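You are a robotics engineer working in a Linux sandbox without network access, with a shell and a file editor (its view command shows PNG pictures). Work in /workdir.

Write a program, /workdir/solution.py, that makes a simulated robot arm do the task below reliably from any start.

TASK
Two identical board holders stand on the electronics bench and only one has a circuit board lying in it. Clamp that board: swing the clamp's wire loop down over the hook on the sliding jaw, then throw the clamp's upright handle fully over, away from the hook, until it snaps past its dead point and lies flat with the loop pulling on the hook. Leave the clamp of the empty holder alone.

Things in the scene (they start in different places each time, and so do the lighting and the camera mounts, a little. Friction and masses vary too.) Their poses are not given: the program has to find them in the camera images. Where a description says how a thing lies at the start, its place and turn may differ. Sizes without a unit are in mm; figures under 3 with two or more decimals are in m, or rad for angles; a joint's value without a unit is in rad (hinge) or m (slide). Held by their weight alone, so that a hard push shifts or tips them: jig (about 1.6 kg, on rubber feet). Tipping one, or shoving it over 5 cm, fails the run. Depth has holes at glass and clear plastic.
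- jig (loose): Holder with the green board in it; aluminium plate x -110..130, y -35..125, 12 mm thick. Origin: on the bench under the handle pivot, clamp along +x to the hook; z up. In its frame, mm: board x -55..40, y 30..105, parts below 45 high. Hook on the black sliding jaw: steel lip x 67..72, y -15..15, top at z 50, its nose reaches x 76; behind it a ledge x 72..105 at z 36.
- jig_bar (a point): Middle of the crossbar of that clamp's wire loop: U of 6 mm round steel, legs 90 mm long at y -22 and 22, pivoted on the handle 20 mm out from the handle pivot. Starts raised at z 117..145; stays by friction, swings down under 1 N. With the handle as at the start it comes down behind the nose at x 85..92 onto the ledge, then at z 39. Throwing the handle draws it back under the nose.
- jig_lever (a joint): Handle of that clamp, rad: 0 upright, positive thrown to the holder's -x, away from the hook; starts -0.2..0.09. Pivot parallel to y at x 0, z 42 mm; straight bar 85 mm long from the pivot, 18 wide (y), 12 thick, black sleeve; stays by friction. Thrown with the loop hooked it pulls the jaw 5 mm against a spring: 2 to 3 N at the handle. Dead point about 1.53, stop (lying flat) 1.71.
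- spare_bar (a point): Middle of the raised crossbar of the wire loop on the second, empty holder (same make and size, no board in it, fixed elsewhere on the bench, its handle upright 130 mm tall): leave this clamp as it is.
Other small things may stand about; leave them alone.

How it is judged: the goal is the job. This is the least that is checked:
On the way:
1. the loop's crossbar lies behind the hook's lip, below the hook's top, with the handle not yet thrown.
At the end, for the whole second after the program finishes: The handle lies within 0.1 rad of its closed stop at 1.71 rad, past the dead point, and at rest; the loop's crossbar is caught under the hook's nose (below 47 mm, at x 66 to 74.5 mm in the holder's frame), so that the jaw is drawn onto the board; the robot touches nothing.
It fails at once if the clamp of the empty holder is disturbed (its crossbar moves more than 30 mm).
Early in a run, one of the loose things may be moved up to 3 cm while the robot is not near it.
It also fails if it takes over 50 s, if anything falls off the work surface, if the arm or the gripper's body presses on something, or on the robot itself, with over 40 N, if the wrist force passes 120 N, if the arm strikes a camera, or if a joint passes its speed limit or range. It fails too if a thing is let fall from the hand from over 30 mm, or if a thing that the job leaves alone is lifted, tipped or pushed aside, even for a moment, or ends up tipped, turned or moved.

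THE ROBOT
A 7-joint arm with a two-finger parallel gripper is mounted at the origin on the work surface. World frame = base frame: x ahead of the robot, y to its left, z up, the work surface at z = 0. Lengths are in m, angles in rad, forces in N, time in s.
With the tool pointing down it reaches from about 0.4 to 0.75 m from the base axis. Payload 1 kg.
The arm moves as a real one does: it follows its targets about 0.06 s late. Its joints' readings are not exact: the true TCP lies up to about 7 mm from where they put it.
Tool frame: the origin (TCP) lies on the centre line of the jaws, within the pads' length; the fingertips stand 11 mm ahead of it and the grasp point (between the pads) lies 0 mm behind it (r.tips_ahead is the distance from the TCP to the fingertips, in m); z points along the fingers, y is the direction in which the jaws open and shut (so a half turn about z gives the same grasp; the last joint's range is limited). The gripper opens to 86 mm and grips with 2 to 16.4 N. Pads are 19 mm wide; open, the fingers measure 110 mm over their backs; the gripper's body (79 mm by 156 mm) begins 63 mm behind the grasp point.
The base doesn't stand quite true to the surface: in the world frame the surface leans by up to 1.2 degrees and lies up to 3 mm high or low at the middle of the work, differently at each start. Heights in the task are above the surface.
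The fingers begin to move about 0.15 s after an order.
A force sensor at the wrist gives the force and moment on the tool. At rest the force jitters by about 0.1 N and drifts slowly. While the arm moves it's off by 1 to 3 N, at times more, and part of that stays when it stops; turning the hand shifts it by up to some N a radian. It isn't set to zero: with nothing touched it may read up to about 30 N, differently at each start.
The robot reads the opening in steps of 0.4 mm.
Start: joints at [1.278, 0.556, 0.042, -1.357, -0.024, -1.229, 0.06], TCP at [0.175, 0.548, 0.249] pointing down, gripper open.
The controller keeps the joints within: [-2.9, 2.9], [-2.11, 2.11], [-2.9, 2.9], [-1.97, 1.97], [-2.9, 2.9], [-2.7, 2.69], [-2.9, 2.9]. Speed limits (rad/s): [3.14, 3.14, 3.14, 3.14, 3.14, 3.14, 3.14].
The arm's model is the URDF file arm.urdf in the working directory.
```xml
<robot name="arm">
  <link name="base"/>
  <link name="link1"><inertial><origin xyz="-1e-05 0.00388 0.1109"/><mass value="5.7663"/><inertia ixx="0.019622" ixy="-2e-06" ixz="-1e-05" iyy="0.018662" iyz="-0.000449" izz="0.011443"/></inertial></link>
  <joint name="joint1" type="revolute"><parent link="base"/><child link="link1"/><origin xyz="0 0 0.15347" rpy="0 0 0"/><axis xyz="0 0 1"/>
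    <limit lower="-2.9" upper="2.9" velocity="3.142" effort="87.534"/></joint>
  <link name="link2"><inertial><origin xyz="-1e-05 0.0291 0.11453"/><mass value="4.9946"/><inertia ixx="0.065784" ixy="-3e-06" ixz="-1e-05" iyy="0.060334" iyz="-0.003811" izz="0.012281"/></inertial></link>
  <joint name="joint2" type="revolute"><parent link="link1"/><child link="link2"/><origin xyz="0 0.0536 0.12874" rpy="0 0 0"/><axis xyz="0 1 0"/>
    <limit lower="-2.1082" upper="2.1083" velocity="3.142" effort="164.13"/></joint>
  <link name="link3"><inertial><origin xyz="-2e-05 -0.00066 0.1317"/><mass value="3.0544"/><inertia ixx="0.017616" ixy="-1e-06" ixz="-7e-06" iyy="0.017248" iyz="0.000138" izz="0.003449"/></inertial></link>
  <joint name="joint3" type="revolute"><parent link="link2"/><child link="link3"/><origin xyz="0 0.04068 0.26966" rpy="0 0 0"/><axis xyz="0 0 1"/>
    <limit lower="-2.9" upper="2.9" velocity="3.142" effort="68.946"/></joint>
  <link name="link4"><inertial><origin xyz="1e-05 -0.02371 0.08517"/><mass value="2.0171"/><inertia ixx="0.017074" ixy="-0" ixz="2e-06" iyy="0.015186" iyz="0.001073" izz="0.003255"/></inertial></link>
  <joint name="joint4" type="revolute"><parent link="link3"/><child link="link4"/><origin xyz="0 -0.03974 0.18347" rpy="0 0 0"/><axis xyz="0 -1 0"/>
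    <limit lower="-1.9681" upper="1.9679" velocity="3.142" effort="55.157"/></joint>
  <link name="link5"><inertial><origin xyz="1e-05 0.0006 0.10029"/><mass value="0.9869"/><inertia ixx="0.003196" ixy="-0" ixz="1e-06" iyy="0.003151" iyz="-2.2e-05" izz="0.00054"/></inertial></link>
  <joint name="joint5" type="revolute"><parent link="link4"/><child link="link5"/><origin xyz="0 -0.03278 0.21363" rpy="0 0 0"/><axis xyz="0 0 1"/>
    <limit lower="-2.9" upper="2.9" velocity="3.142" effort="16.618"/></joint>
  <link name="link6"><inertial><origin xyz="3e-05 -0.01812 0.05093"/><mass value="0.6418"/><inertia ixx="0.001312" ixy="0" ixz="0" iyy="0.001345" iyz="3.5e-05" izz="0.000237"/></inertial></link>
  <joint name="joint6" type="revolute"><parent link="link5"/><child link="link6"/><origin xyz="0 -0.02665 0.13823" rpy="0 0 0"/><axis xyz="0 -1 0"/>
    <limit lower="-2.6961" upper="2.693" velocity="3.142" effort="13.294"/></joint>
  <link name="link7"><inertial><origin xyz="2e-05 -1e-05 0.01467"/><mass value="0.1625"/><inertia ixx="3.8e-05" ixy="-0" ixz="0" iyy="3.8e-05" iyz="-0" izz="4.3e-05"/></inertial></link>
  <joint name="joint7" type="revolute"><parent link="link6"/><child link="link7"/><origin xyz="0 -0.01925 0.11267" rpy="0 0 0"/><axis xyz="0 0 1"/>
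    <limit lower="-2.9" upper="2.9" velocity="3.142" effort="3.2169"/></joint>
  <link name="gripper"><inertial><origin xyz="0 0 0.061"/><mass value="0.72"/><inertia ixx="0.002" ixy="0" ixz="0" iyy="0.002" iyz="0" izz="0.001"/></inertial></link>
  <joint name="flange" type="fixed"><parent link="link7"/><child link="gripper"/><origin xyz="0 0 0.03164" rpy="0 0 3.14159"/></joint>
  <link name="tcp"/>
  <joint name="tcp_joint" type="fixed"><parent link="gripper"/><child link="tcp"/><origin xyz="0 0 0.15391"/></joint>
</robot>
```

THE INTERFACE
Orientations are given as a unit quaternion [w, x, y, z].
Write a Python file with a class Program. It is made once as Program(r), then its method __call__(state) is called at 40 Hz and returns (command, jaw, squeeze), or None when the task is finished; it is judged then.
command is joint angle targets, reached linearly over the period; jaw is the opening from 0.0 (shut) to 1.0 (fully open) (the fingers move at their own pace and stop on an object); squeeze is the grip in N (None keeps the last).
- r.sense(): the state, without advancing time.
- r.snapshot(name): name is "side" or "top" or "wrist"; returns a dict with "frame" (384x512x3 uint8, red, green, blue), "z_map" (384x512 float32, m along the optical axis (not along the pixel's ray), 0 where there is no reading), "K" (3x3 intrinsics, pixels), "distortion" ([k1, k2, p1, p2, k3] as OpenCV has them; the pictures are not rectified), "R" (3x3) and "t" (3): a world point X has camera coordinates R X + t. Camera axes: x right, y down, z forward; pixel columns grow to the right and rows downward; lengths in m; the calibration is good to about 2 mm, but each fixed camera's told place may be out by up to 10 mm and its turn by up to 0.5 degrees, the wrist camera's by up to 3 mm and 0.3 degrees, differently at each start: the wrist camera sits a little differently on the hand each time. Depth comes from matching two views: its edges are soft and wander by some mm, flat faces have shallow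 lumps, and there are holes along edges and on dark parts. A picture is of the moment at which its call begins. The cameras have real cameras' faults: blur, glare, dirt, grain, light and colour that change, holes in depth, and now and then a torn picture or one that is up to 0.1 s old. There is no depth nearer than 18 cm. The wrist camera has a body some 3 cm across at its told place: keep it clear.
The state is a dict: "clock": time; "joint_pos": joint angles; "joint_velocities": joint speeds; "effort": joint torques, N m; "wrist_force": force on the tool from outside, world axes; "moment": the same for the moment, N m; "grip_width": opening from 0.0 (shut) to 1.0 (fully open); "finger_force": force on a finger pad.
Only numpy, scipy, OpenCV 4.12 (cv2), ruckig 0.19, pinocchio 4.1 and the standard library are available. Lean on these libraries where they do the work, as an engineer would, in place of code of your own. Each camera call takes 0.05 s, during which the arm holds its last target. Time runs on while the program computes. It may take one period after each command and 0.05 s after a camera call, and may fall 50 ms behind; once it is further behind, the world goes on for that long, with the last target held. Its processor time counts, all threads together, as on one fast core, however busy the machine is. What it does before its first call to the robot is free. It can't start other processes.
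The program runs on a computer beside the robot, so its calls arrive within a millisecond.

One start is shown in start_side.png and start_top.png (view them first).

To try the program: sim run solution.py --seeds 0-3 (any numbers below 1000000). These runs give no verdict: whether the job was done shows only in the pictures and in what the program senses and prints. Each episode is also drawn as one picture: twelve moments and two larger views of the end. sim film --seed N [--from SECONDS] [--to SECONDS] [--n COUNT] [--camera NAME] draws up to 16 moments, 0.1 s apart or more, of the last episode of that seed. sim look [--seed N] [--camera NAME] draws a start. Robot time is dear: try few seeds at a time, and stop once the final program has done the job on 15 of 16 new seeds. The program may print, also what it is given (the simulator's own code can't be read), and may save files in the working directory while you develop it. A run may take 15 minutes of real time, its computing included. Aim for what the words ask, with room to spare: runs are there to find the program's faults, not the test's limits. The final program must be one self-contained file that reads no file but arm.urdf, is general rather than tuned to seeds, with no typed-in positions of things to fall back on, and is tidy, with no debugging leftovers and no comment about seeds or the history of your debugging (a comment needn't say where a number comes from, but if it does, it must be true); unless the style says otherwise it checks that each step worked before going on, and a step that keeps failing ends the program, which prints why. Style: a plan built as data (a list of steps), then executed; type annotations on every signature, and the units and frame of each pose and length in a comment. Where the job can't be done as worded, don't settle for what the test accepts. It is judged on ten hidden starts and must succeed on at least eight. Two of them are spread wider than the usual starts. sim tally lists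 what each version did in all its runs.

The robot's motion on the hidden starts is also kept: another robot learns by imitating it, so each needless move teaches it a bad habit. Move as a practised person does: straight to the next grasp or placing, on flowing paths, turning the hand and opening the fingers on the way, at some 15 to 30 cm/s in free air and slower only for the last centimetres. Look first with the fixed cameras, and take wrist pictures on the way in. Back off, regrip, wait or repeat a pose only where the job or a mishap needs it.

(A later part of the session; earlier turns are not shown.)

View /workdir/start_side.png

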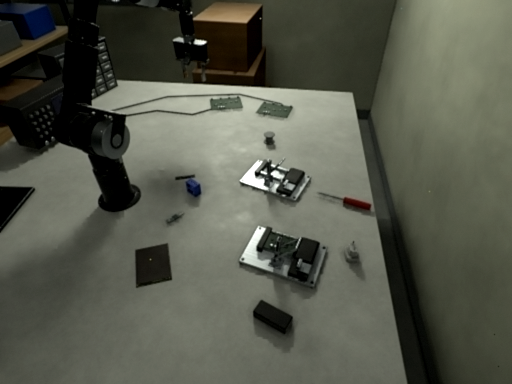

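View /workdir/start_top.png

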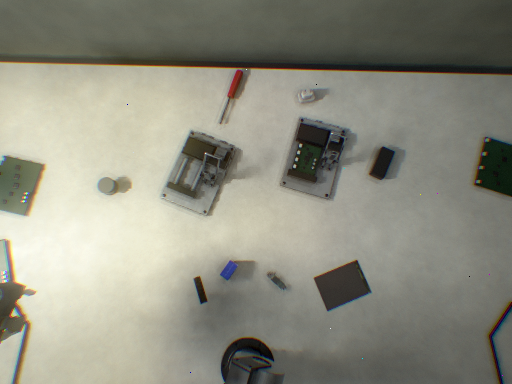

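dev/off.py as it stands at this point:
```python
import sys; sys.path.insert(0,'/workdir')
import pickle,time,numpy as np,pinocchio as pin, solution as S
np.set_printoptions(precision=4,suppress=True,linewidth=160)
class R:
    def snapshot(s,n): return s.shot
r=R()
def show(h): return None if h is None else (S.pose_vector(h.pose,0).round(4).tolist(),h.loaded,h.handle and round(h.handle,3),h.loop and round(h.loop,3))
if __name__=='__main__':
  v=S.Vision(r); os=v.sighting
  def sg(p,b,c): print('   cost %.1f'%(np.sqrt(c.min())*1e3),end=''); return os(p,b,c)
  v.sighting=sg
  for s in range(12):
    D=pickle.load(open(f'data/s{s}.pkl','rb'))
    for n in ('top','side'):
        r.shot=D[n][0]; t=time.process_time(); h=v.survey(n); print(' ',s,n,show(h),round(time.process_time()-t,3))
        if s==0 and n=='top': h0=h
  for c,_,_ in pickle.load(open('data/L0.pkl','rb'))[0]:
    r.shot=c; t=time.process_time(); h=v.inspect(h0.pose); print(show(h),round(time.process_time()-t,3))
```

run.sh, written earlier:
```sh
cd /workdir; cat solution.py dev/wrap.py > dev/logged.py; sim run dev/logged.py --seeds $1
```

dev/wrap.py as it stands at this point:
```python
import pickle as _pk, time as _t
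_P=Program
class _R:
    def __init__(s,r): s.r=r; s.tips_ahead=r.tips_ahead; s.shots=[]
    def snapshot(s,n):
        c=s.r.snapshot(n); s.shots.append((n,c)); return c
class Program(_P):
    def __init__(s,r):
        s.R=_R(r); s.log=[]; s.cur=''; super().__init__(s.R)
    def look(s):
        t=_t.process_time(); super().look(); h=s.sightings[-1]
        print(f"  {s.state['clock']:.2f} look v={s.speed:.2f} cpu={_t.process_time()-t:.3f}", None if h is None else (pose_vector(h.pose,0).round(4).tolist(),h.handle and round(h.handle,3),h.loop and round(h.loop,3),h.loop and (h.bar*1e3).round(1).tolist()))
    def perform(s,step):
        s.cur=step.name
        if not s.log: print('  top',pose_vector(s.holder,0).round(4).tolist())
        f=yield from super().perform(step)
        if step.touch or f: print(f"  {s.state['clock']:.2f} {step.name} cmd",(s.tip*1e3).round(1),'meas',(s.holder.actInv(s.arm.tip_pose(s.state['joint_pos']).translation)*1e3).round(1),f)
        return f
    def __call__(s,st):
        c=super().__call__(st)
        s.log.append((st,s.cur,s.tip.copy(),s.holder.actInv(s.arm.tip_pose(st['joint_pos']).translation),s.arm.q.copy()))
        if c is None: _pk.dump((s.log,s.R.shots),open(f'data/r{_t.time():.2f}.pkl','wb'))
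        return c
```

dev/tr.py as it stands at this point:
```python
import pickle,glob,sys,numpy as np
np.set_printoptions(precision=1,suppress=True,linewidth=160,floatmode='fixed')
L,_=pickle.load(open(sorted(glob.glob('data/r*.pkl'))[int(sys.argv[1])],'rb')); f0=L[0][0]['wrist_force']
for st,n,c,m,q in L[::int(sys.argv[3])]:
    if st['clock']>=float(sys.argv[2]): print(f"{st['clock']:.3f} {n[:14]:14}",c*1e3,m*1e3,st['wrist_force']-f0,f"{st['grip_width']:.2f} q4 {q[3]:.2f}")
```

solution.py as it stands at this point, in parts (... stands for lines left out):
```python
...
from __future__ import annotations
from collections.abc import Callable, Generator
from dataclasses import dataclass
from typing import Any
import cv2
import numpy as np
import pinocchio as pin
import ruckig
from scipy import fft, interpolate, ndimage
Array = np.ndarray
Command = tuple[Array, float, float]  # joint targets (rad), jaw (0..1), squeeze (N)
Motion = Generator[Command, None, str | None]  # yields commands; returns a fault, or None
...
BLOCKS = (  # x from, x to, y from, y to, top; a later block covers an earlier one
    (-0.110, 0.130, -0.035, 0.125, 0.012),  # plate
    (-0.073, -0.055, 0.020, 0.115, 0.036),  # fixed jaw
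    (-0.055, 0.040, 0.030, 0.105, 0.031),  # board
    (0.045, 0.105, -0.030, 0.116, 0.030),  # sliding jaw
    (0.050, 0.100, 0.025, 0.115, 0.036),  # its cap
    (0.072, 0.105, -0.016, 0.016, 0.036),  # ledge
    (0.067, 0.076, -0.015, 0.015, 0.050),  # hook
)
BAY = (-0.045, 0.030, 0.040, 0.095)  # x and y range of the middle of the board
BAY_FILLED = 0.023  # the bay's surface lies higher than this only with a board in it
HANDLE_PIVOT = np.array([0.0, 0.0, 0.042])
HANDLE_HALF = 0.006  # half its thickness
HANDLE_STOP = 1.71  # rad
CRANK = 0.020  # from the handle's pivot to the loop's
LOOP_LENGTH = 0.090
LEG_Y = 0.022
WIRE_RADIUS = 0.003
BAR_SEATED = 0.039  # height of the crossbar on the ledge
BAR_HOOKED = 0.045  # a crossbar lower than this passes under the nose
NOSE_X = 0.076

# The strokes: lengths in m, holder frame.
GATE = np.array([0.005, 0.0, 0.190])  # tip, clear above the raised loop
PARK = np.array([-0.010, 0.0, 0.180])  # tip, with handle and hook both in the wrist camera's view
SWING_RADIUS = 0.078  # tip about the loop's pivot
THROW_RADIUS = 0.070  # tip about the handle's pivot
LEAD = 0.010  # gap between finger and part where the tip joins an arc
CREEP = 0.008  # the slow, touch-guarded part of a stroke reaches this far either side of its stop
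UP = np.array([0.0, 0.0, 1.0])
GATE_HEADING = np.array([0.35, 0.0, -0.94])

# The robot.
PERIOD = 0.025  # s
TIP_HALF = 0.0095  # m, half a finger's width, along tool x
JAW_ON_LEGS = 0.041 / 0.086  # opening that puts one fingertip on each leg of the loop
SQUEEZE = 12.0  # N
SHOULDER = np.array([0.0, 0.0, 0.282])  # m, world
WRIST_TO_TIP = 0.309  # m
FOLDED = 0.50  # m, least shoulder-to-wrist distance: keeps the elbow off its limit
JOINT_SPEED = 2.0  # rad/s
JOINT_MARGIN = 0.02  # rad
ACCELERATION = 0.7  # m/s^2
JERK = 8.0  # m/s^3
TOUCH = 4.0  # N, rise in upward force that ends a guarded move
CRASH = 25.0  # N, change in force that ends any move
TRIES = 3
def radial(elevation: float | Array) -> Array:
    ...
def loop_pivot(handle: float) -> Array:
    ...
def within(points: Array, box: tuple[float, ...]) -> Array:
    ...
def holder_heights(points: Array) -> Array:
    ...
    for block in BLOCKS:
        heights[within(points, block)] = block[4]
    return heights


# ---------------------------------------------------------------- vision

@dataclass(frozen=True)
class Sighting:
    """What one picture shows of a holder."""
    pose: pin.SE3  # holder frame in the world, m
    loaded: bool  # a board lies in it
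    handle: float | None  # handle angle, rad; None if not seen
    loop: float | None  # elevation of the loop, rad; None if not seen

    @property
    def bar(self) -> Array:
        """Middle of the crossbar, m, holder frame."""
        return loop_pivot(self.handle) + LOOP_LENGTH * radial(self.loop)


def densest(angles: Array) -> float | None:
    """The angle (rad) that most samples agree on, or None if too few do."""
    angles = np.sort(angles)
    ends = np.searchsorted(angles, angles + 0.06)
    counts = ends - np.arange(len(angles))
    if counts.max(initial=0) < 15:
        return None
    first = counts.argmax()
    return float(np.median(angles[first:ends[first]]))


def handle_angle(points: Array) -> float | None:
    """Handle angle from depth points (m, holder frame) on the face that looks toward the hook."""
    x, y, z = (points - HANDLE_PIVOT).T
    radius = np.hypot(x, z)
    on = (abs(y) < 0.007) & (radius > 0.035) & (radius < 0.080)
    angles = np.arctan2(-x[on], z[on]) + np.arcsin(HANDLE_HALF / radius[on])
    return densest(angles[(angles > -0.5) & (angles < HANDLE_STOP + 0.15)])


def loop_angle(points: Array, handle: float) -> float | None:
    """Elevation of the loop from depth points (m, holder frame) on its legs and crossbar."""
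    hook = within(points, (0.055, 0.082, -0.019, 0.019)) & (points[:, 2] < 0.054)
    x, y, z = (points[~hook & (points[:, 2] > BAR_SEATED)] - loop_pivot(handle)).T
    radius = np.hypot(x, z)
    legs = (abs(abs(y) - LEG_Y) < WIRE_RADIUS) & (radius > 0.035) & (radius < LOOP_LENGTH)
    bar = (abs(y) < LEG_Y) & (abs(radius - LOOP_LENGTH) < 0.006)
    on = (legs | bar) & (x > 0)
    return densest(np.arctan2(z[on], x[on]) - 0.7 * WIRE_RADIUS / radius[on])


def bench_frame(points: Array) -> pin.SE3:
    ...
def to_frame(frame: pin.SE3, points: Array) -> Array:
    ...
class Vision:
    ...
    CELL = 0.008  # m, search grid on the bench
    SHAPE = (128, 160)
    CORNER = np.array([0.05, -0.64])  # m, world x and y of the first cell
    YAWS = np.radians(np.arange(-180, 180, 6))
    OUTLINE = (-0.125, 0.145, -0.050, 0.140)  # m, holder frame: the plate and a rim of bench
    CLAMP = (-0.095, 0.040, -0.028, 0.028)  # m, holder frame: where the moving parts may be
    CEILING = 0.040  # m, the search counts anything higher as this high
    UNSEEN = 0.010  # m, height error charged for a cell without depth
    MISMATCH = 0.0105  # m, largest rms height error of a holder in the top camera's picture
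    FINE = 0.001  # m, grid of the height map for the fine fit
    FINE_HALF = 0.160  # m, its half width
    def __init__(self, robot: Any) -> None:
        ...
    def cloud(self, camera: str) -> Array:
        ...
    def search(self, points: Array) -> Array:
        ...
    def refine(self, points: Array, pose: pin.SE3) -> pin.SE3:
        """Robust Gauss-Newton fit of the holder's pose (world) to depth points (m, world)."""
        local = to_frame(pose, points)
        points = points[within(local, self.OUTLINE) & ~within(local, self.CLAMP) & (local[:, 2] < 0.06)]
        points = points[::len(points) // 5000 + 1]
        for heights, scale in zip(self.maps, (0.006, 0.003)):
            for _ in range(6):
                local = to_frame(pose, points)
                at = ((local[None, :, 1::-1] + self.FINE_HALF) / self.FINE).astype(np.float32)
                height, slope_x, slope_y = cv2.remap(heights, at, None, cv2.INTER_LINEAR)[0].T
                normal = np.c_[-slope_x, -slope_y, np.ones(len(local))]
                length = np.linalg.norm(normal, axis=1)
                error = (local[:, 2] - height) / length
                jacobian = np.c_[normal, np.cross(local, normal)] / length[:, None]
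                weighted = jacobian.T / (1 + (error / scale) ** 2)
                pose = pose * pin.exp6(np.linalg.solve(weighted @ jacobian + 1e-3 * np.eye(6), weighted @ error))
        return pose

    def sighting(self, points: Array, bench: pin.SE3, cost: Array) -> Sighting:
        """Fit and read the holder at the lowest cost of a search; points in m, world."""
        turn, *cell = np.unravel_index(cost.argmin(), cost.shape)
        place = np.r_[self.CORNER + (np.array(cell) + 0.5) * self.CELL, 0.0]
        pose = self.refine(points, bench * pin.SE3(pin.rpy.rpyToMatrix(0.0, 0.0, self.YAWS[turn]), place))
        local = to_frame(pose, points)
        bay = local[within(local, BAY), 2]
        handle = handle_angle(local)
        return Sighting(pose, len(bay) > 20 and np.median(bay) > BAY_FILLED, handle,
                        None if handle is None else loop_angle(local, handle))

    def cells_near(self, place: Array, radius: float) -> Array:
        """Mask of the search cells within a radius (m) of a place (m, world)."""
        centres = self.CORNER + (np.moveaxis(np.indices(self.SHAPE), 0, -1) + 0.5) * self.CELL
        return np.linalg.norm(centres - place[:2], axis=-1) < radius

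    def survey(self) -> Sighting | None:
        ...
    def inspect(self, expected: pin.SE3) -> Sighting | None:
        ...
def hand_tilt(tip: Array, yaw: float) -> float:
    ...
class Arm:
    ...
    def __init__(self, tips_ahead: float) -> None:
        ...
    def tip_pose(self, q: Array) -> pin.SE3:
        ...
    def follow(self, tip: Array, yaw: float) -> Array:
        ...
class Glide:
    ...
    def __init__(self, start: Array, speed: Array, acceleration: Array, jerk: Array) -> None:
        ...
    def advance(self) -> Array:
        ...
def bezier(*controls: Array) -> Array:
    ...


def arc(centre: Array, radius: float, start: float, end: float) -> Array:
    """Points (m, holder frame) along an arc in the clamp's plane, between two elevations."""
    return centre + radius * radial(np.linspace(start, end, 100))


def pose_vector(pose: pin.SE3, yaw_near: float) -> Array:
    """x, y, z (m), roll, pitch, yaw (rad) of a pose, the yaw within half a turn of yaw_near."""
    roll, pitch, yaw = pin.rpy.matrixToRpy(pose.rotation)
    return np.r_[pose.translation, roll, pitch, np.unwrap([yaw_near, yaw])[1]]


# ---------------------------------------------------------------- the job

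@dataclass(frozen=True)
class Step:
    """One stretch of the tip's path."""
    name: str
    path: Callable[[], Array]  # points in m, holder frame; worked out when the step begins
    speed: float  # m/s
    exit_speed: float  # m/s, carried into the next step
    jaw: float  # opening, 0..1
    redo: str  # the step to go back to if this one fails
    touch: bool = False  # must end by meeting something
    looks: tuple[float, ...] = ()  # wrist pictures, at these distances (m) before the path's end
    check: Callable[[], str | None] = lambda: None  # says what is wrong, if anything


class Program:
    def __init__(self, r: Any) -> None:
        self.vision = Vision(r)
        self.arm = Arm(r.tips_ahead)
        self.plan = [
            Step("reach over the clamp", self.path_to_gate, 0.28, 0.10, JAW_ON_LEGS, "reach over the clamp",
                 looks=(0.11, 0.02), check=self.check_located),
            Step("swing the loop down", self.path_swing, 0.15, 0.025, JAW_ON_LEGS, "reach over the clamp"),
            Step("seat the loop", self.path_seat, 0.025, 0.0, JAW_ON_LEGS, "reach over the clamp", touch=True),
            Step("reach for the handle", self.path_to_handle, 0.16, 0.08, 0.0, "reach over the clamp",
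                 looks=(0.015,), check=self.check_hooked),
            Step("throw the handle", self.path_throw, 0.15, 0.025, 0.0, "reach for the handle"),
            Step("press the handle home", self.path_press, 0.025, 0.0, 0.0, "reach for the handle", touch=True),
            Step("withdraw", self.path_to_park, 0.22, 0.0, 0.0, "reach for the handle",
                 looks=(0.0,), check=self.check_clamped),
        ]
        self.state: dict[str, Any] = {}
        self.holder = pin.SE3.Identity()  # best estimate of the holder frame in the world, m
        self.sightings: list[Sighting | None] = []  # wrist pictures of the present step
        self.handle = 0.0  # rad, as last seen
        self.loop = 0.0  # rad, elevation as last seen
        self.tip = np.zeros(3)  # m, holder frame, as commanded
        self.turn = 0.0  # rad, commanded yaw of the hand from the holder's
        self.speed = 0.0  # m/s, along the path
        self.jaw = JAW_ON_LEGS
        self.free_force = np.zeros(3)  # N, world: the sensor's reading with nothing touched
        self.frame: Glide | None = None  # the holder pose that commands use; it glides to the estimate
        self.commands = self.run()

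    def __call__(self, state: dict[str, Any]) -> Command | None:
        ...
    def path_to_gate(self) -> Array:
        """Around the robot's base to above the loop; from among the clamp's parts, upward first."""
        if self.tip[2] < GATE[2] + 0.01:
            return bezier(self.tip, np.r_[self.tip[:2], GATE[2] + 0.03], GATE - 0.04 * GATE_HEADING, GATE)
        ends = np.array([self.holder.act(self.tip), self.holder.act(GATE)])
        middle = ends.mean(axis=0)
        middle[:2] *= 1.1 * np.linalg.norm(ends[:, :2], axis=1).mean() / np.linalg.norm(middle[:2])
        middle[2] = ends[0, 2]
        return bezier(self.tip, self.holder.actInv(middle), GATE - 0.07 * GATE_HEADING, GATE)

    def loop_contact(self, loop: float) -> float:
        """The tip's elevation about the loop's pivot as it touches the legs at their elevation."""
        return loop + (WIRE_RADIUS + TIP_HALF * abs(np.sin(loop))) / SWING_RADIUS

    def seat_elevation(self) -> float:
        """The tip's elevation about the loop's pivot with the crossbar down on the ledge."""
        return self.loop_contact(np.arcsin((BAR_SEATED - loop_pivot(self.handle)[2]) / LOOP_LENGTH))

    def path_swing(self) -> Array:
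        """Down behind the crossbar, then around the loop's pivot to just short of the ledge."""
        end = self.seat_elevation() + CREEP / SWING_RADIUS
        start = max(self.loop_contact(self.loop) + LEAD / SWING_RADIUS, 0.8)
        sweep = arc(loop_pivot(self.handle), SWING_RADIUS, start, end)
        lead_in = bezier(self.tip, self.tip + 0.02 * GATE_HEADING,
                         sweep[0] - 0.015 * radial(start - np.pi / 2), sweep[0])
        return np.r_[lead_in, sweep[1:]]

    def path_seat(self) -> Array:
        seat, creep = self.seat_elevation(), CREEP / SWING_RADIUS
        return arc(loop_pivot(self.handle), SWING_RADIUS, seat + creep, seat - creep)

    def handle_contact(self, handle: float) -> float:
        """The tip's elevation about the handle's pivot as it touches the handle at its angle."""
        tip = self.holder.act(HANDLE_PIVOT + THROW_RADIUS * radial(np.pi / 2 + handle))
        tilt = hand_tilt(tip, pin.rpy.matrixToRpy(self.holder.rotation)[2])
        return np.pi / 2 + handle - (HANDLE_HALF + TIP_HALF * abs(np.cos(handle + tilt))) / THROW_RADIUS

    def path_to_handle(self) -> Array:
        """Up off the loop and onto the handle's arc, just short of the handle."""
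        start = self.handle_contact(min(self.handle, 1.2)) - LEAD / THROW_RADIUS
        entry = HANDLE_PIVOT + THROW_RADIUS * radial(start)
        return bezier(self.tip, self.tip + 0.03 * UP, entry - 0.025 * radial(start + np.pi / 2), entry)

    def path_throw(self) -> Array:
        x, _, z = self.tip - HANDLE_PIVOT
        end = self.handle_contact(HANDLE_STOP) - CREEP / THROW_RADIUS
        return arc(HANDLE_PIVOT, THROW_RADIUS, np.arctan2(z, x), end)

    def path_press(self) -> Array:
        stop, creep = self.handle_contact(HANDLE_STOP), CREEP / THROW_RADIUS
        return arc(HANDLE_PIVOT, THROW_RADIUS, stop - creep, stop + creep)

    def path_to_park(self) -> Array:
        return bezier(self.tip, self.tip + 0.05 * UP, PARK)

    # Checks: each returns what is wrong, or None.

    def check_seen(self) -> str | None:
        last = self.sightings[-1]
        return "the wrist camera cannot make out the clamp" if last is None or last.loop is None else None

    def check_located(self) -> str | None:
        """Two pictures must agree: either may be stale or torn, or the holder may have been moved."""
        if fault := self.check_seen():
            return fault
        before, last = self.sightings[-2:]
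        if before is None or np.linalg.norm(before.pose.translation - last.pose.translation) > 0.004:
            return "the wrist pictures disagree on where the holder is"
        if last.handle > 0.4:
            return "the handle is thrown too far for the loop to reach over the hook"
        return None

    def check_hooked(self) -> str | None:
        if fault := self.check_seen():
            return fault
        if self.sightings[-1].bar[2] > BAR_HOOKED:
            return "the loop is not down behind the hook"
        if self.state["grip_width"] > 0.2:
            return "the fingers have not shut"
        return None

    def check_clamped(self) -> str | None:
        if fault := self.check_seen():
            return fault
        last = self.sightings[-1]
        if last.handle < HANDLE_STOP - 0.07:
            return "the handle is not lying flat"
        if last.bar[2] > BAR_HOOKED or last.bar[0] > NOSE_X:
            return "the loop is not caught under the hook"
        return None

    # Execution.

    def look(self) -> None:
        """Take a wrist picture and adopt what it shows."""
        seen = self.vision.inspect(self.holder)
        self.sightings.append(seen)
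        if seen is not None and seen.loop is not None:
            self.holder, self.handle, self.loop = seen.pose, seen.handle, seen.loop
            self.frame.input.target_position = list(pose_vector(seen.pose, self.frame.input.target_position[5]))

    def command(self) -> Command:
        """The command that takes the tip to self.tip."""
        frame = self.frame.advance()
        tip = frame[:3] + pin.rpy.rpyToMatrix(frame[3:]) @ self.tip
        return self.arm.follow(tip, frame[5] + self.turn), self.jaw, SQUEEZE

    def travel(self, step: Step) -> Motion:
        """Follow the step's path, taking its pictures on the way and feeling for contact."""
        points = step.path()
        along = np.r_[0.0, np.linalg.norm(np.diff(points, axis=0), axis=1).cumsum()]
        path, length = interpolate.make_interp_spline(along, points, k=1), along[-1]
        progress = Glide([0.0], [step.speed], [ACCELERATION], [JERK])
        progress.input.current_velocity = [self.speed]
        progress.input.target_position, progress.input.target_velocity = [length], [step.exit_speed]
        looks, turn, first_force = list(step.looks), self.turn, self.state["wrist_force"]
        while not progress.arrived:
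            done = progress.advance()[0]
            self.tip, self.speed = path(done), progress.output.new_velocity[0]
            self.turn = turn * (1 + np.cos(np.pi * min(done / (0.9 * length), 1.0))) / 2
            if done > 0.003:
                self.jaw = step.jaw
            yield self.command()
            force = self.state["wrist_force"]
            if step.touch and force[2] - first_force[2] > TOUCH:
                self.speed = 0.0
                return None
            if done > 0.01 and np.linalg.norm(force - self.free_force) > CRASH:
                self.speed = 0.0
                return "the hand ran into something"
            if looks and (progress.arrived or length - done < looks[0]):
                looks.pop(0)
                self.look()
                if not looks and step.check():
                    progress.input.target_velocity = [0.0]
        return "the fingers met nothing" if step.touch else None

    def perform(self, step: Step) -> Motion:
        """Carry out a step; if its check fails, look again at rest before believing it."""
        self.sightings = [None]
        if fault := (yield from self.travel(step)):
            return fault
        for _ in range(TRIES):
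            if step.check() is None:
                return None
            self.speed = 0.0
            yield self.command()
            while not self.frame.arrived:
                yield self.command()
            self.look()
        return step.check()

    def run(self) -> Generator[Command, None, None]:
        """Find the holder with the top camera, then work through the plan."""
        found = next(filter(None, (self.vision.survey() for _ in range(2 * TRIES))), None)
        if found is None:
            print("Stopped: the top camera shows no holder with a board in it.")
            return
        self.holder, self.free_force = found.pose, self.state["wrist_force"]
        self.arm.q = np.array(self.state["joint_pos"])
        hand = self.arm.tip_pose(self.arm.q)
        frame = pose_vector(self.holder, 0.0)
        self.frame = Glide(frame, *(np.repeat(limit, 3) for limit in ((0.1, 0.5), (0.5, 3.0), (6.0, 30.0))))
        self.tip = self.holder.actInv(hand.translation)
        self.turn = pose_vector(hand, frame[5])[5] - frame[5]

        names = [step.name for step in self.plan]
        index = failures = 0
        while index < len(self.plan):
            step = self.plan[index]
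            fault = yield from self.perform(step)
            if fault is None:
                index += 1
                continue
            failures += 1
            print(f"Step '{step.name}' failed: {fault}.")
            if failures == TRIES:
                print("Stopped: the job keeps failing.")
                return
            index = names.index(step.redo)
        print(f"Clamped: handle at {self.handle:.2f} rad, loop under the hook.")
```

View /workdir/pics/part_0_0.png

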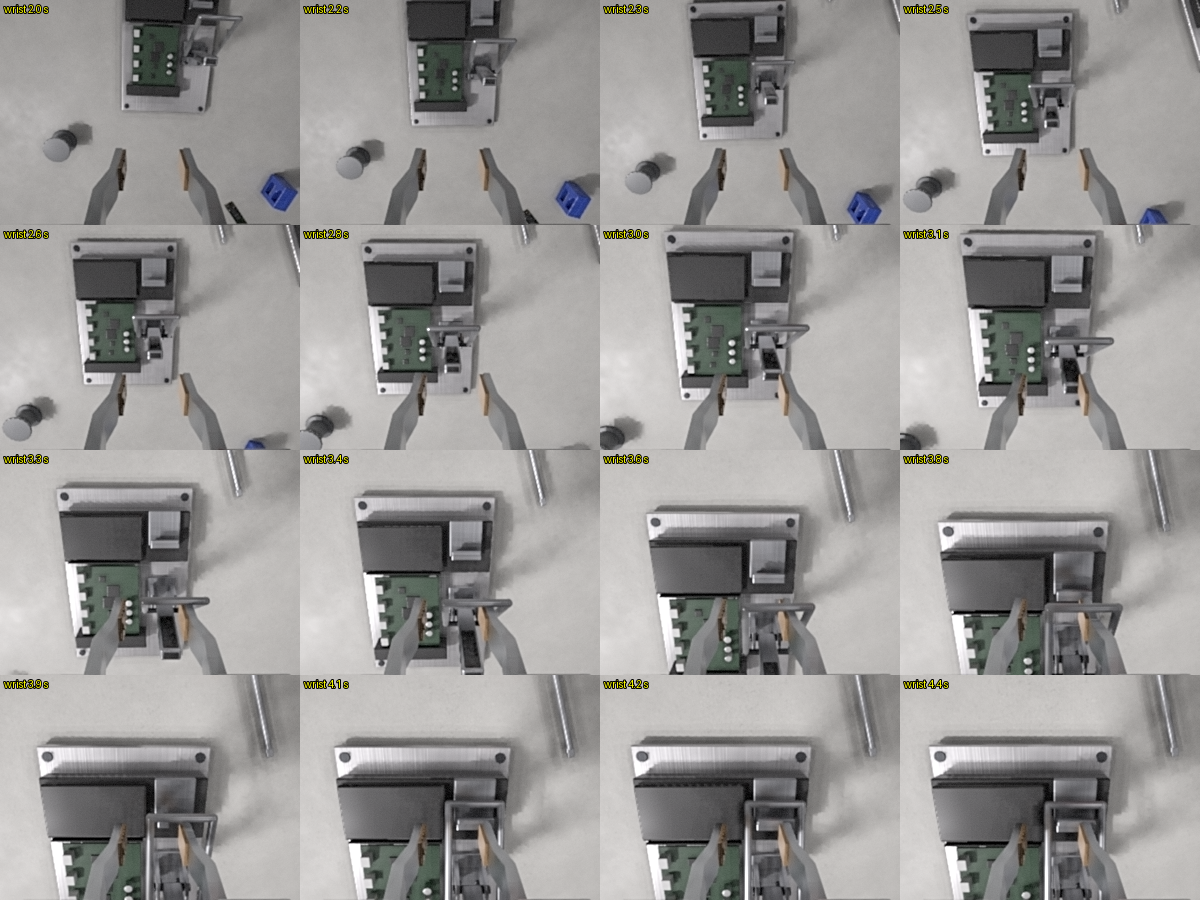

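```bash
cd /workdir; python - <<'E'
s=open('solution.py').read()
def rep(a,b):
    global s
    assert s.count(a)==1,(s.count(a),a); s=s.replace(a,b)
def between(a,b,new):
    global s
    i=s.index(a); j=s.index(b,i); s=s[:i]+new+s[j:]
rep('GATE = np.array([0.005, 0.0, 0.190])','GATE = np.array([-0.008, 0.0, 0.195])')
rep('GATE_HEADING = np.array([0.35, 0.0, -0.94])','GATE_HEADING = np.array([0.28, 0.0, -0.96])  # direction of travel through the gate\nIN_LINE = 0.006  # largest disagreement about the holder\'s place with which a stroke may begin')
rep('''CREEP = 0.008  # the slow, touch-guarded part of a stroke reaches this far either side of its stop''',
'''CREEP = 0.007  # the slow, touch-guarded end of a stroke begins this far before the expected stop
OVERRUN = 0.012  # and gives up this far beyond it''')
between('@dataclass(frozen=True)\nclass Sighting','def densest','''@dataclass(frozen=True)
class Sighting:
    """A holder in one picture."""
    pose: pin.SE3  # holder frame in the world, m
    points: Array  # the picture's depth points, m, holder frame

    @property
    def loaded(self) -> bool:
        """Whether a board lies in it."""
        bay = self.points[within(self.points, BAY), 2]
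        return len(bay) > 20 and bool(np.median(bay) > BAY_FILLED)


''')
between('        local = to_frame(pose, points)\n        bay =','    def cells_near','        return Sighting(pose, to_frame(pose, points))\n\n')
rep('Fit and read the holder','Fit the holder')
rep('''    looks: tuple[float, ...] = ()  # wrist pictures, at these distances (m) before the path's end
''','''    look: float | None = None  # take a wrist picture this far (m) before the path's end
''')
between('        self.plan = [','        self.tip = np.zeros(3)','''        self.plan = [
            Step("reach", self.path_to_gate, 0.28, 0.12, JAW_ON_LEGS, redo="reach",
                 look=0.025, check=self.check_open),
            Step("get behind loop", self.path_to_loop, 0.15, 0.08, JAW_ON_LEGS, redo="reach",
                 look=0.010, check=self.check_in_line),
            Step("swing loop", self.path_swing, 0.15, 0.025, JAW_ON_LEGS, redo="reach"),
            Step("seat loop", self.path_seat, 0.025, 0.0, JAW_ON_LEGS, redo="reach", touch=True),
            Step("go to handle", self.path_to_handle, 0.16, 0.08, 0.0, redo="reach",
                 look=0.015, check=self.check_hooked),
            Step("throw handle", self.path_throw, 0.15, 0.025, 0.0, redo="go to handle"),
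            Step("press handle", self.path_press, 0.025, 0.0, 0.0, redo="go to handle", touch=True),
            Step("withdraw", self.path_to_park, 0.22, 0.0, 0.0, redo="go to handle",
                 look=0.0, check=self.check_clamped),
        ]
        self.state: dict[str, Any] = {}
        self.holder = pin.SE3.Identity()  # best estimate of the holder frame in the world, m
        self.handle = 0.0  # rad, as last seen
        self.loop = 0.0  # rad, elevation as last seen
        self.seen: set[str] = set()  # which of holder, handle and loop the last wrist picture showed
        self.shift = 0.0  # m, how far that picture moved the estimate of the holder
''')
rep("if self.tip[2] < GATE[2] + 0.01:","if np.linalg.norm(self.tip[:2]) < 0.15:")
rep("np.r_[self.tip[:2], GATE[2] + 0.03], GATE - 0.04 * GATE_HEADING","np.r_[self.tip[:2], GATE[2] + 0.04], GATE - 0.04 * GATE_HEADING")
between('    def path_swing','    def handle_contact','''    def path_to_loop(self) -> Array:
        """Down behind the crossbar and onto the loop's arc, just short of the legs."""
        start = max(self.loop_contact(self.loop) + LEAD / SWING_RADIUS, 0.8)
        entry = loop_pivot(self.handle) + SWING_RADIUS * radial(start)
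        return bezier(self.tip, self.tip + 0.025 * GATE_HEADING, entry - 0.015 * radial(start - np.pi / 2), entry)

    def path_swing(self) -> Array:
        """Around the loop's pivot to just short of the ledge."""
        end = self.seat_elevation() + CREEP / SWING_RADIUS
        return arc(self.tip, loop_pivot(self.handle), SWING_RADIUS, end)

    def path_seat(self) -> Array:
        """On down until the crossbar meets the ledge."""
        end = self.seat_elevation() - OVERRUN / SWING_RADIUS
        return arc(self.tip, loop_pivot(self.handle), SWING_RADIUS, end)

''')
between('def arc(','def pose_vector','''def arc(start: Array, centre: Array, radius: float, end: float) -> Array:
    """Points (m, holder frame) from start around a centre, in the clamp's plane, to a radius and elevation."""
    x, _, z = start - centre
    radii = np.linspace(np.hypot(x, z), radius, 100)[:, None]
    return centre + radii * radial(np.linspace(np.unwrap([end, np.arctan2(z, x)])[1], end, 100))


''')
between('    def path_throw','    def command(','''    def path_throw(self) -> Array:
        """Around the handle's pivot, over the dead point, to just short of the stop."""
        end = self.handle_contact(HANDLE_STOP) - CREEP / THROW_RADIUS
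        return arc(self.tip, HANDLE_PIVOT, THROW_RADIUS, end)

    def path_press(self) -> Array:
        """On down until the handle meets its stop."""
        end = self.handle_contact(HANDLE_STOP) + OVERRUN / THROW_RADIUS
        return arc(self.tip, HANDLE_PIVOT, THROW_RADIUS, end)

    def path_to_park(self) -> Array:
        """Up off the handle, to where the whole clamp is in view."""
        return bezier(self.tip, self.tip + 0.05 * UP, PARK)

    # Checks: each returns what is wrong, or None.

    def bar(self) -> Array:
        """Middle of the crossbar as last seen, m, holder frame."""
        return loop_pivot(self.handle) + LOOP_LENGTH * radial(self.loop)

    def check_seen(self, *parts: str) -> str | None:
        missing = [part for part in ("holder", *parts) if part not in self.seen]
        return f"the wrist camera cannot make out the {missing[0]}" if missing else None

    def check_open(self) -> str | None:
        if fault := self.check_seen("handle", "loop"):
            return fault
        return "the handle is thrown too far for the loop to reach over the hook" if self.handle > 0.4 else None

    def check_in_line(self) -> str | None:
        """Two pictures must agree: the holder may have been moved, or a picture be stale or torn."""
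        if fault := self.check_seen():
            return fault
        behind = np.linalg.norm(self.holder.translation - self.frame.input.current_position[:3])
        return "the holder is not where the hand expects it" if max(self.shift, behind) > IN_LINE else None

    def check_hooked(self) -> str | None:
        if fault := self.check_in_line() or self.check_seen("loop"):
            return fault
        if self.bar()[2] > BAR_HOOKED:
            return "the loop is not down behind the hook"
        return "the fingers have not shut" if self.state["grip_width"] > 0.2 else None

    def check_clamped(self) -> str | None:
        if fault := self.check_seen("handle", "loop"):
            return fault
        if self.handle < HANDLE_STOP - 0.07:
            return "the handle is not lying flat"
        x, _, z = self.bar()
        return "the loop is not caught under the hook" if z > BAR_HOOKED or x > NOSE_X else None

    # Execution.

    def look(self) -> None:
        """Take a wrist picture and adopt what it shows."""
        self.seen = set()
        holder = self.vision.inspect(self.holder)
        if holder is None:
            return
        self.seen.add("holder")
        self.shift = float(np.linalg.norm(holder.pose.translation - self.holder.translation))
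        self.holder = holder.pose
        self.frame.input.target_position = list(pose_vector(self.holder, self.frame.input.target_position[5]))
        if (handle := handle_angle(holder.points)) is not None:
            self.handle = handle
            self.seen.add("handle")
        if (loop := loop_angle(holder.points, self.handle)) is not None:
            self.loop = loop
            self.seen.add("loop")

''')
rep("taking its pictures on the way","taking its picture on the way")
rep('looks, turn, first_force = list(step.looks), self.turn','look, turn, first_force = step.look, self.turn')
rep("if done > 0.003:\n","if done > 0.005:  # clear of what the last step pressed on\n")
rep('''            if looks and (progress.arrived or length - done < looks[0]):
                looks.pop(0)
                self.look()
                if not looks and step.check():''','''            if look is not None and (progress.arrived or length - done < look):
                look = None
                self.look()
                if step.check():''')
rep("        self.sightings = [None]\n","")
rep("((0.1, 0.5), (0.5, 3.0), (6.0, 30.0))","((0.15, 0.5), (0.6, 3.0), (6.0, 30.0))")
open('solution.py','w').write(s)
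w=open('dev/wrap.py').read()
i=w.index("        t=_t.process_time()"); j=w.index("    def perform")
w=w[:i]+'''        t=_t.process_time(); super().look()
        print(f"  {s.state['clock']:.2f} look v={s.speed:.2f} cpu={_t.process_time()-t:.3f}",pose_vector(s.holder,0).round(4)[[0,1,2,5]].tolist(),f"shift {s.shift*1e3:.1f} h {s.handle:.3f} l {s.loop:.3f}",(s.bar()*1e3).round(1)[[0,2]].tolist(),sorted(s.seen))
'''+w[j:]
open('dev/wrap.py','w').write(w)
E
sh dev/run.sh 0-3
```

```text
seed 0: ran (9.62 s)
  peaks (forces smoothed over 0.04 s; joint_speed as a share of its limit): {'wrist_N': 8.79, 'joint_speed': 0.23}
  printed:
      top [0.6025, 0.1843, 0.0174, 0.0169, -0.0012, -0.3116]
      2.33 look v=0.19 cpu=0.048 [0.5908, 0.1905, 0.0039, -0.2843] shift 18.9 h 0.074 l 1.059 [42.6, 140.4] ['handle', 'holder', 'loop']
      2.90 look v=0.12 cpu=0.046 [0.5906, 0.1896, 0.0035, -0.2882] shift 0.9 h 0.057 l 1.066 [42.4, 140.7] ['handle', 'holder', 'loop']
      4.35 seat loop cmd [74.9  0.  44.8] meas [75.7  0.4 46.7] None
      4.97 look v=0.14 cpu=0.041 [0.5932, 0.1718, 0.0033, -0.2895] shift 18.0 h 0.045 l -0.259 [86.1, 38.9] ['handle', 'holder', 'loop']
      5.50 look v=0.00 cpu=0.041 [0.5934, 0.1722, 0.0034, -0.2907] shift 0.5 h 0.045 l -0.259 [86.1, 38.9] ['holder', 'loop']
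      7.15 press handle cmd [-69.6   0.   34.3] meas [-70.9   1.6  35.8] None
      8.28 look v=-0.00 cpu=0.062 [0.5896, 0.1741, 0.0038, -0.288] shift 4.3 h 1.720 l 0.012 [70.2, 40.1] ['handle', 'holder', 'loop']
    Clamped: handle at 1.72 rad, loop under the hook.
seed 1: ran (11.87 s)
  peaks (forces smoothed over 0.04 s; joint_speed as a share of its limit): {'wrist_N': 10.71, 'joint_speed': 0.22}
  printed:
      top [0.4458, -0.0837, 0.0006, 0.01, 0.0086, 0.2424]
      2.83 look v=0.19 cpu=0.048 [0.4776, -0.0996, 0.0002, 0.2803] shift 35.5 h 0.000 l 0.747 [66.0, 123.2] ['holder', 'loop']
      3.45 look v=0.00 cpu=0.054 [0.4778, -0.0997, 0.0003, 0.2725] shift 0.3 h 0.000 l 0.750 [65.8, 123.4] ['holder', 'loop']
      3.73 look v=0.00 cpu=0.041 [0.4778, -0.0999, 0.0003, 0.2734] shift 0.1 h 0.000 l 0.748 [66.0, 123.2] ['holder', 'loop']
      3.88 look v=0.00 cpu=0.056 [0.4777, -0.0998, 0.0003, 0.2702] shift 0.1 h 0.000 l 0.746 [66.1, 123.1] ['holder', 'loop']
      3.88 reach cmd [ -8.  -0. 195.] meas [ -6.4  -0.3 193.9] the wrist camera cannot make out the handle
    Step 'reach' failed: the wrist camera cannot make out the handle.
      4.30 look v=0.18 cpu=0.041 [0.4776, -0.0994, 0.0004, 0.2712] shift 0.4 h 0.000 l 0.749 [65.9, 123.3] ['holder', 'loop']
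      4.90 look v=0.00 cpu=0.062 [0.4776, -0.0996, 0.0003, 0.2721] shift 0.2 h -0.190 l 0.783 [67.5, 125.2] ['handle', 'holder', 'loop']
      5.62 look v=0.11 cpu=0.051 [0.4774, -0.1003, 0.0002, 0.2707] shift 0.7 h -0.202 l 0.790 [67.3, 125.5] ['handle', 'holder', 'loop']
      7.08 seat loop cmd [79.1  0.  40.4] meas [81.1  1.3 42.5] None
      7.62 look v=0.15 cpu=0.063 [0.4773, -0.1005, -0.0001, 0.2698] shift 0.4 h -0.202 l -0.253 [91.2, 39.1] ['holder', 'loop']
      9.40 press handle cmd [-69.8   0.   37.1] meas [-69.4   1.   38.9] None
      10.53 look v=-0.00 cpu=0.061 [0.4736, -0.1006, 0.0005, 0.2663] shift 3.8 h 1.719 l 0.007 [70.2, 39.7] ['handle', 'holder', 'loop']
    Clamped: handle at 1.72 rad, loop under the hook.
seed 2: ran (9.22 s)
  peaks (forces smoothed over 0.04 s; joint_speed as a share of its limit): {'wrist_N': 10.5, 'joint_speed': 0.22}
  printed:
      top [0.4504, 0.0467, 0.0065, -0.0021, -0.0082, -0.2384]
      2.35 look v=0.19 cpu=0.054 [0.4521, 0.0613, -0.0007, -0.247] shift 16.3 h -0.024 l 0.941 [53.5, 134.7] ['handle', 'holder', 'loop']
      3.00 look v=0.11 cpu=0.049 [0.4526, 0.0612, -0.0011, -0.2492] shift 0.6 h -0.024 l 0.946 [53.1, 135.0] ['handle', 'holder', 'loop']
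      4.47 seat loop cmd [75.9  0.  42. ] meas [76.8  0.2 43.7] None
      5.10 look v=0.13 cpu=0.048 [0.4524, 0.0611, -0.0012, -0.2511] shift 0.3 h -0.024 l -0.257 [87.5, 39.1] ['holder', 'loop']
      6.75 press handle cmd [-69.9   0.   38.4] meas [-70.    0.   40.2] None
      7.88 look v=-0.00 cpu=0.045 [0.4481, 0.0623, -0.0007, -0.2527] shift 4.4 h 1.714 l 0.007 [70.2, 39.8] ['handle', 'holder', 'loop']
    Clamped: handle at 1.71 rad, loop under the hook.
seed 3: ran (10.52 s)
  peaks (forces smoothed over 0.04 s; joint_speed as a share of its limit): {'wrist_N': 11.26, 'joint_speed': 0.23}
  printed:
      top [0.4117, -0.1664, 0.0049, -0.0039, -0.0209, 0.0348]
      3.05 look v=0.19 cpu=0.046 [0.4334, -0.1611, -0.0078, 0.0571] shift 25.7 h 0.000 l 0.730 [67.1, 122.0] ['holder', 'loop']
      3.65 look v=0.00 cpu=0.044 [0.4327, -0.1617, -0.0075, 0.049] shift 0.9 h -0.183 l 0.759 [68.9, 123.6] ['handle', 'holder', 'loop']
      4.38 look v=0.12 cpu=0.041 [0.4335, -0.162, -0.0074, 0.0465] shift 0.8 h -0.172 l 0.772 [67.9, 124.5] ['handle', 'holder', 'loop']
      5.78 seat loop cmd [78.7  0.  41.4] meas [79.8 -0.2 43.4] None
      6.35 look v=0.14 cpu=0.042 [0.4332, -0.1624, -0.0071, 0.0467] shift 0.6 h -0.172 l -0.250 [90.6, 39.4] ['holder', 'loop']
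      8.05 press handle cmd [-69.9   0.   38.8] meas [-69.8   0.3  40.7] None
      9.18 look v=-0.00 cpu=0.050 [0.4294, -0.1619, -0.0074, 0.0403] shift 3.9 h 1.709 l 0.004 [70.2, 39.6] ['handle', 'holder', 'loop']
    Clamped: handle at 1.71 rad, loop under the hook.
seed 0 drawn, picture: /workdir/pics/film_19_0.png
seed 1 drawn, picture: /workdir/pics/film_19_1.png
seed 2 drawn, picture: /workdir/pics/film_19_2.png
seed 3 drawn, picture: /workdir/pics/film_19_3.png
4 run
```

```bash
cd /workdir; sim film --seed 3 --from 4.3 --to 8.3 --n 16 --camera wrist; python - <<'E'
s=open('solution.py').read()
i=s.index('def handle_angle'); j=s.index('def loop_angle')
s=s[:i]+'''def handle_angle(points: Array) -> float | None:
    """Handle angle from depth points (m, holder frame) on its face or, seen end-on, on its end."""
    x, _, z = (points[abs(points[:, 1]) < 0.007] - HANDLE_PIVOT).T
    radius, angles = np.hypot(x, z), np.arctan2(-x, z)
    end = (abs(radius - HANDLE_LENGTH - 0.001) < 0.004) & (abs(angles) < 0.4)
    if end.sum() > 40:
        return float(np.median(angles[end]))
    face = (radius > 0.035) & (radius < HANDLE_LENGTH - 0.005) & (angles > -0.6) & (angles < HANDLE_STOP + 0.1)
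    return densest(angles[face] + np.arcsin(HANDLE_HALF / radius[face]))


'''+s[j:]
s=s.replace("HANDLE_HALF = 0.006","HANDLE_LENGTH = 0.085\nHANDLE_HALF = 0.006").replace("CREEP = 0.007","CREEP = 0.005").replace("OVERRUN = 0.012","OVERRUN = 0.014")
open('solution.py','w').write(s)
E
cat > dev/re.py.txt <<'E'
E
rm dev/re.py.txt; cat > dev/replay.py <<'E'
from off import *
import glob
v=S.Vision(r)
for f in sorted(glob.glob('data/r*.pkl')):
    L,sh=pickle.load(open(f,'rb')); r.shot=sh[0][1]; h=v.survey(); print(f); th=0
    for n,c in sh[1:]:
        r.shot=c; h=v.inspect(h.pose); p=h.points
        x,_,z=(p[abs(p[:,1])<.007]-S.HANDLE_PIVOT).T; rad,a=np.hypot(x,z),np.arctan2(-x,z); e=(abs(rad-.086)<.004)&(abs(a)<.4)
        t=S.handle_angle(p); th=th if t is None else t
        print('  ',e.sum(),e.sum() and np.percentile(rad[e],[20,50,80]),t and round(t,3),round(S.loop_angle(p,th),3))
E
python dev/replay.py
```

View /workdir/pics/part_3_0.png

```text
picture: /workdir/pics/part_1_3.png
data/r1799220407.25.pkl
   77 [0.084  0.085  0.0857] 0.062 1.06
   79 [0.0836 0.0846 0.0853] 0.054 1.061
   0 0 0.047 -0.259
   0 0 1.719 0.018
data/r1799220801.75.pkl
   84 [0.0834 0.0843 0.0852] -0.033 0.943
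   163 [0.0839 0.0845 0.0852] -0.036 0.949
   0 0 None -0.258
   0 0 1.714 0.007
data/r1799220802.55.pkl
   80 [0.0848 0.0856 0.0863] -0.172 0.771
   105 [0.0846 0.0855 0.0863] -0.19 0.76
   181 [0.0847 0.0854 0.0861] -0.178 0.774
   0 0 None -0.25
   0 0 1.709 0.004
data/r1799220802.69.pkl
   66 [0.0836 0.0845 0.0852] 0.062 1.062
   150 [0.084  0.0848 0.0855] 0.051 1.067
   0 0 0.045 -0.259
   0 0 None -0.259
   0 0 1.72 0.012
data/r1799220809.60.pkl
   101 [0.084  0.0849 0.0855] -0.188 0.79
   97 [0.0839 0.0847 0.0854] -0.199 0.79
   106 [0.0838 0.0846 0.0852] -0.203 0.789
   98 [0.0839 0.0847 0.0853] -0.21 0.789
   88 [0.0842 0.0849 0.0855] -0.207 0.791
   94 [0.0838 0.0846 0.0852] -0.204 0.787
   55 [0.083  0.0838 0.0844] -0.205 0.793
   0 0 None -0.253
   0 0 1.719 0.007
```

```text
The path /workdir/pics/part_3_0.png does not exist. Please provide a valid path.
```

View /workdir/pics/part_1_3.png

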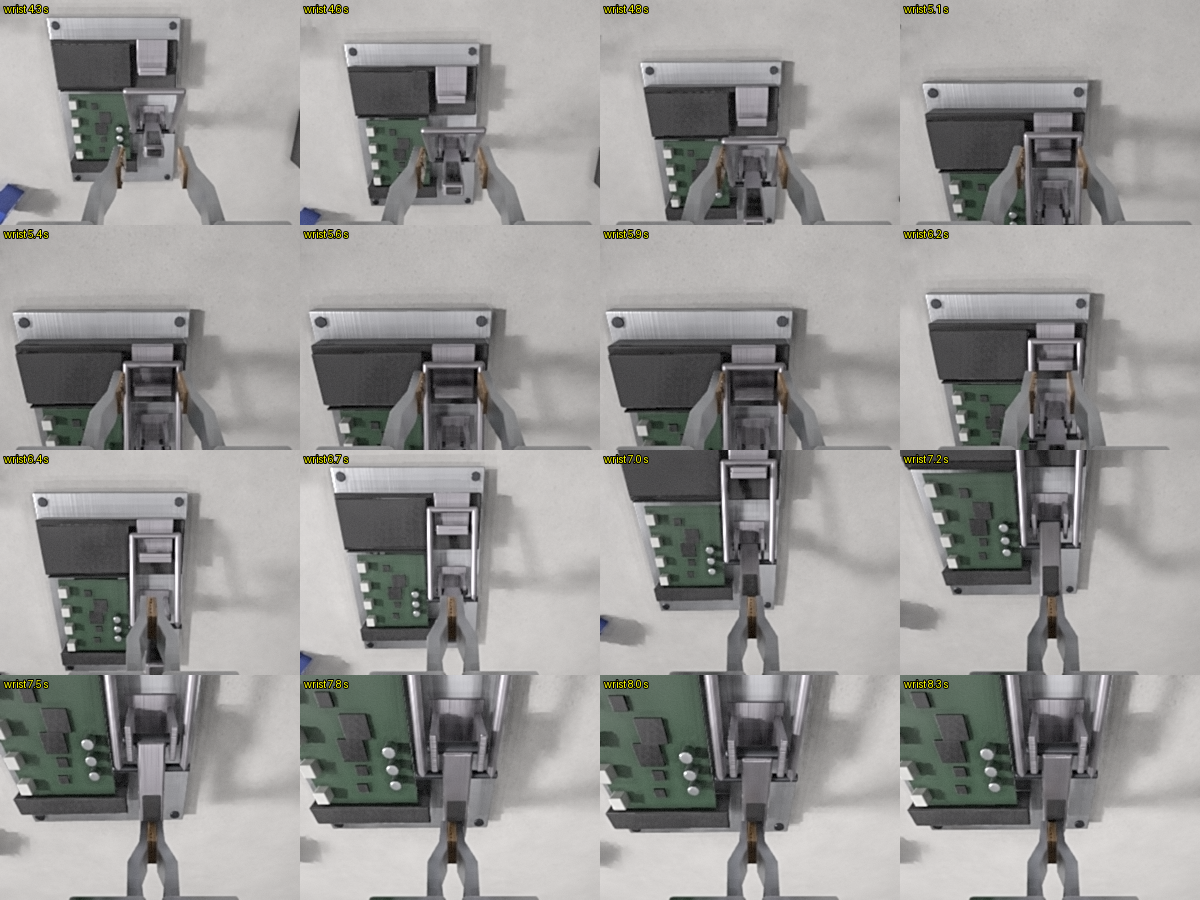

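```bash
cd /workdir; sed -i 's|JAW_ON_LEGS = 0.041|JAW_ON_LEGS = 0.040|; s/abs(radius - HANDLE_LENGTH - 0.001)/abs(radius - HANDLE_LENGTH)/' solution.py
cat > dev/inj.py <<'E'
_Q=Program
class Program(_Q):
    def look(s):
        if s.cur=='go to handle' or getattr(s,'swung',0): s.swung=1; return super().look()
        import dataclasses
        o=s.vision.inspect
        def f(e):
            h=o(e); return dataclasses.replace(h,pose=h.pose*pin.SE3(np.eye(3),np.array(DD)))
        s.vision.inspect=f; super().look(); s.vision.inspect=o
    def perform(s,step):
        if step.name=='swing loop': s.swung=1
        return (yield from super().perform(step))
E
for t in "0.03,0,0:2" "-0.03,0,0:3" "0,0.03,0:2" "0,-0.03,0:3"; do (cat solution.py dev/wrap.py dev/inj.py; echo "DD=[${t%:*}]") > dev/injected.py; echo "== $t"; sim run dev/injected.py --seeds ${t#*:}; done
```

```text
== 0.03,0,0:2
seed 2: ran (12.55 s)
  peaks (forces smoothed over 0.04 s; joint_speed as a share of its limit): {'wrist_N': 9.72, 'joint_speed': 0.22}
  printed:
      top [0.4504, 0.0467, 0.0065, -0.0021, -0.0082, -0.2384]
      2.35 look v=0.19 cpu=0.070 [0.4812, 0.054, -0.0008, -0.247] shift 32.5 h -0.038 l 0.945 [53.5, 134.9] ['handle', 'holder', 'loop']
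      3.00 look v=0.11 cpu=0.068 [0.4817, 0.0539, -0.0013, -0.2487] shift 0.7 h -0.042 l 0.949 [53.2, 135.2] ['handle', 'holder', 'loop']
      4.83 seat loop cmd [73.6  0.  33.9] meas [74.   0.  34.6] the fingers met nothing
    Step 'seat loop' failed: the fingers met nothing.
      5.85 look v=0.19 cpu=0.085 [0.4526, 0.0617, -0.0008, -0.2452] shift 30.2 h -0.021 l 0.005 [90.4, 62.4] ['handle', 'holder', 'loop']
      6.67 look v=0.12 cpu=0.085 [0.4522, 0.0611, -0.001, -0.2504] shift 0.7 h -0.027 l -0.259 [87.5, 39.0] ['handle', 'holder', 'loop']
      7.88 seat loop cmd [76.   0.  42.1] meas [77.1  0.3 44. ] None
      8.50 look v=0.13 cpu=0.065 [0.4522, 0.0612, -0.0012, -0.2521] shift 0.3 h -0.027 l -0.257 [87.6, 39.1] ['holder', 'loop']
      10.07 press handle cmd [-69.9   0.   38.6] meas [-71.1   0.1  40.1] None
      11.20 look v=-0.00 cpu=0.050 [0.448, 0.0622, -0.0006, -0.2547] shift 4.4 h 1.716 l 0.005 [70.2, 39.5] ['handle', 'holder', 'loop']
    Clamped: handle at 1.72 rad, loop under the hook.
seed 2 drawn, picture: /workdir/pics/film_20_2.png
1 run
== -0.03,0,0:3
seed 3: ran (10.07 s)
  peaks (forces smoothed over 0.04 s; joint_speed as a share of its limit): {'wrist_N': 9.85, 'joint_speed': 0.23}
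  printed:
      top [0.4117, -0.1664, 0.0049, -0.0039, -0.0209, 0.0348]
      3.05 look v=0.19 cpu=0.087 [0.4035, -0.1628, -0.0082, 0.0571] shift 15.8 h -0.172 l 0.771 [67.9, 124.5] ['handle', 'holder', 'loop']
      3.77 look v=0.12 cpu=0.047 [0.4034, -0.1634, -0.0081, 0.0452] shift 0.6 h -0.177 l 0.770 [68.2, 124.3] ['handle', 'holder', 'loop']
      4.83 seat loop cmd [80.4  0.  48.5] meas [82.6 -0.3 50.9] None
      5.38 look v=0.13 cpu=0.056 [0.4333, -0.1624, -0.0072, 0.0441] shift 29.9 h -0.177 l -0.251 [90.7, 39.3] ['holder', 'loop']
      6.00 look v=0.00 cpu=0.065 [0.4333, -0.1623, -0.0072, 0.0448] shift 0.1 h -0.177 l -0.271 [90.2, 37.6] ['holder', 'loop']
      7.60 press handle cmd [-69.9   0.   39.2] meas [-70.    0.3  41. ] None
      8.72 look v=-0.00 cpu=0.051 [0.4294, -0.162, -0.0074, 0.0413] shift 3.9 h 1.710 l 0.008 [70.2, 39.9] ['handle', 'holder', 'loop']
    Clamped: handle at 1.71 rad, loop under the hook.
seed 3 drawn, picture: /workdir/pics/film_21_3.png
1 run
== 0,0.03,0:2
seed 2: ran (9.52 s)
  peaks (forces smoothed over 0.04 s; joint_speed as a share of its limit): {'wrist_N': 10.1, 'joint_speed': 0.22}
  printed:
      top [0.4504, 0.0467, 0.0065, -0.0021, -0.0082, -0.2384]
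      2.35 look v=0.19 cpu=0.078 [0.4594, 0.0904, -0.0003, -0.247] shift 45.1 h -0.038 l 0.945 [53.5, 134.9] ['handle', 'holder', 'loop']
      3.00 look v=0.11 cpu=0.082 [0.4596, 0.0897, -0.0007, -0.2456] shift 0.8 h -0.059 l 0.964 [52.5, 135.9] ['handle', 'holder', 'loop']
      4.28 seat loop cmd [77.4  0.  45.3] meas [78.5  0.5 47.4] None
      4.88 look v=0.13 cpu=0.045 [0.4521, 0.061, -0.0011, -0.2507] shift 29.7 h -0.027 l -0.259 [87.5, 39.0] ['handle', 'holder', 'loop']
      5.47 look v=0.00 cpu=0.089 [0.4524, 0.061, -0.0012, -0.2492] shift 0.4 h -0.027 l -0.260 [87.5, 38.9] ['holder', 'loop']
      7.05 press handle cmd [-69.9   0.   38.6] meas [-70.4   0.   40.4] None
      8.18 look v=-0.00 cpu=0.045 [0.4483, 0.0623, -0.0006, -0.2557] shift 4.4 h 1.720 l 0.006 [70.2, 39.5] ['handle', 'holder', 'loop']
    Clamped: handle at 1.72 rad, loop under the hook.
seed 2 drawn, picture: /workdir/pics/film_22_2.png
1 run
== 0,-0.03,0:3
seed 3: ran (10.15 s)
  peaks (forces smoothed over 0.04 s; joint_speed as a share of its limit): {'wrist_N': 10.86, 'joint_speed': 0.23}
  printed:
      top [0.4117, -0.1664, 0.0049, -0.0039, -0.0209, 0.0348]
      3.05 look v=0.19 cpu=0.049 [0.4352, -0.1911, -0.0081, 0.0571] shift 36.5 h -0.172 l 0.771 [67.9, 124.5] ['handle', 'holder', 'loop']
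      3.77 look v=0.12 cpu=0.047 [0.4351, -0.1919, -0.0075, 0.0458] shift 1.0 h -0.157 l 0.773 [67.6, 124.6] ['handle', 'holder', 'loop']
      4.90 seat loop cmd [79.6  0.  46.6] meas [81.3 -0.6 48.8] None
      5.45 look v=0.14 cpu=0.080 [0.4334, -0.1622, -0.0068, 0.0433] shift 29.7 h -0.157 l -0.250 [90.3, 39.5] ['holder', 'loop']
      6.08 look v=0.00 cpu=0.088 [0.4334, -0.1624, -0.0072, 0.0452] shift 0.4 h -0.157 l -0.251 [90.3, 39.4] ['holder', 'loop']
      7.67 press handle cmd [-69.9   0.   39. ] meas [-70.    0.2  41. ] None
      8.80 look v=-0.00 cpu=0.071 [0.4296, -0.162, -0.0074, 0.041] shift 3.9 h 1.708 l 0.006 [70.2, 39.8] ['handle', 'holder', 'loop']
    Clamped: handle at 1.71 rad, loop under the hook.
seed 3 drawn, picture: /workdir/pics/film_23_3.png
1 run
```

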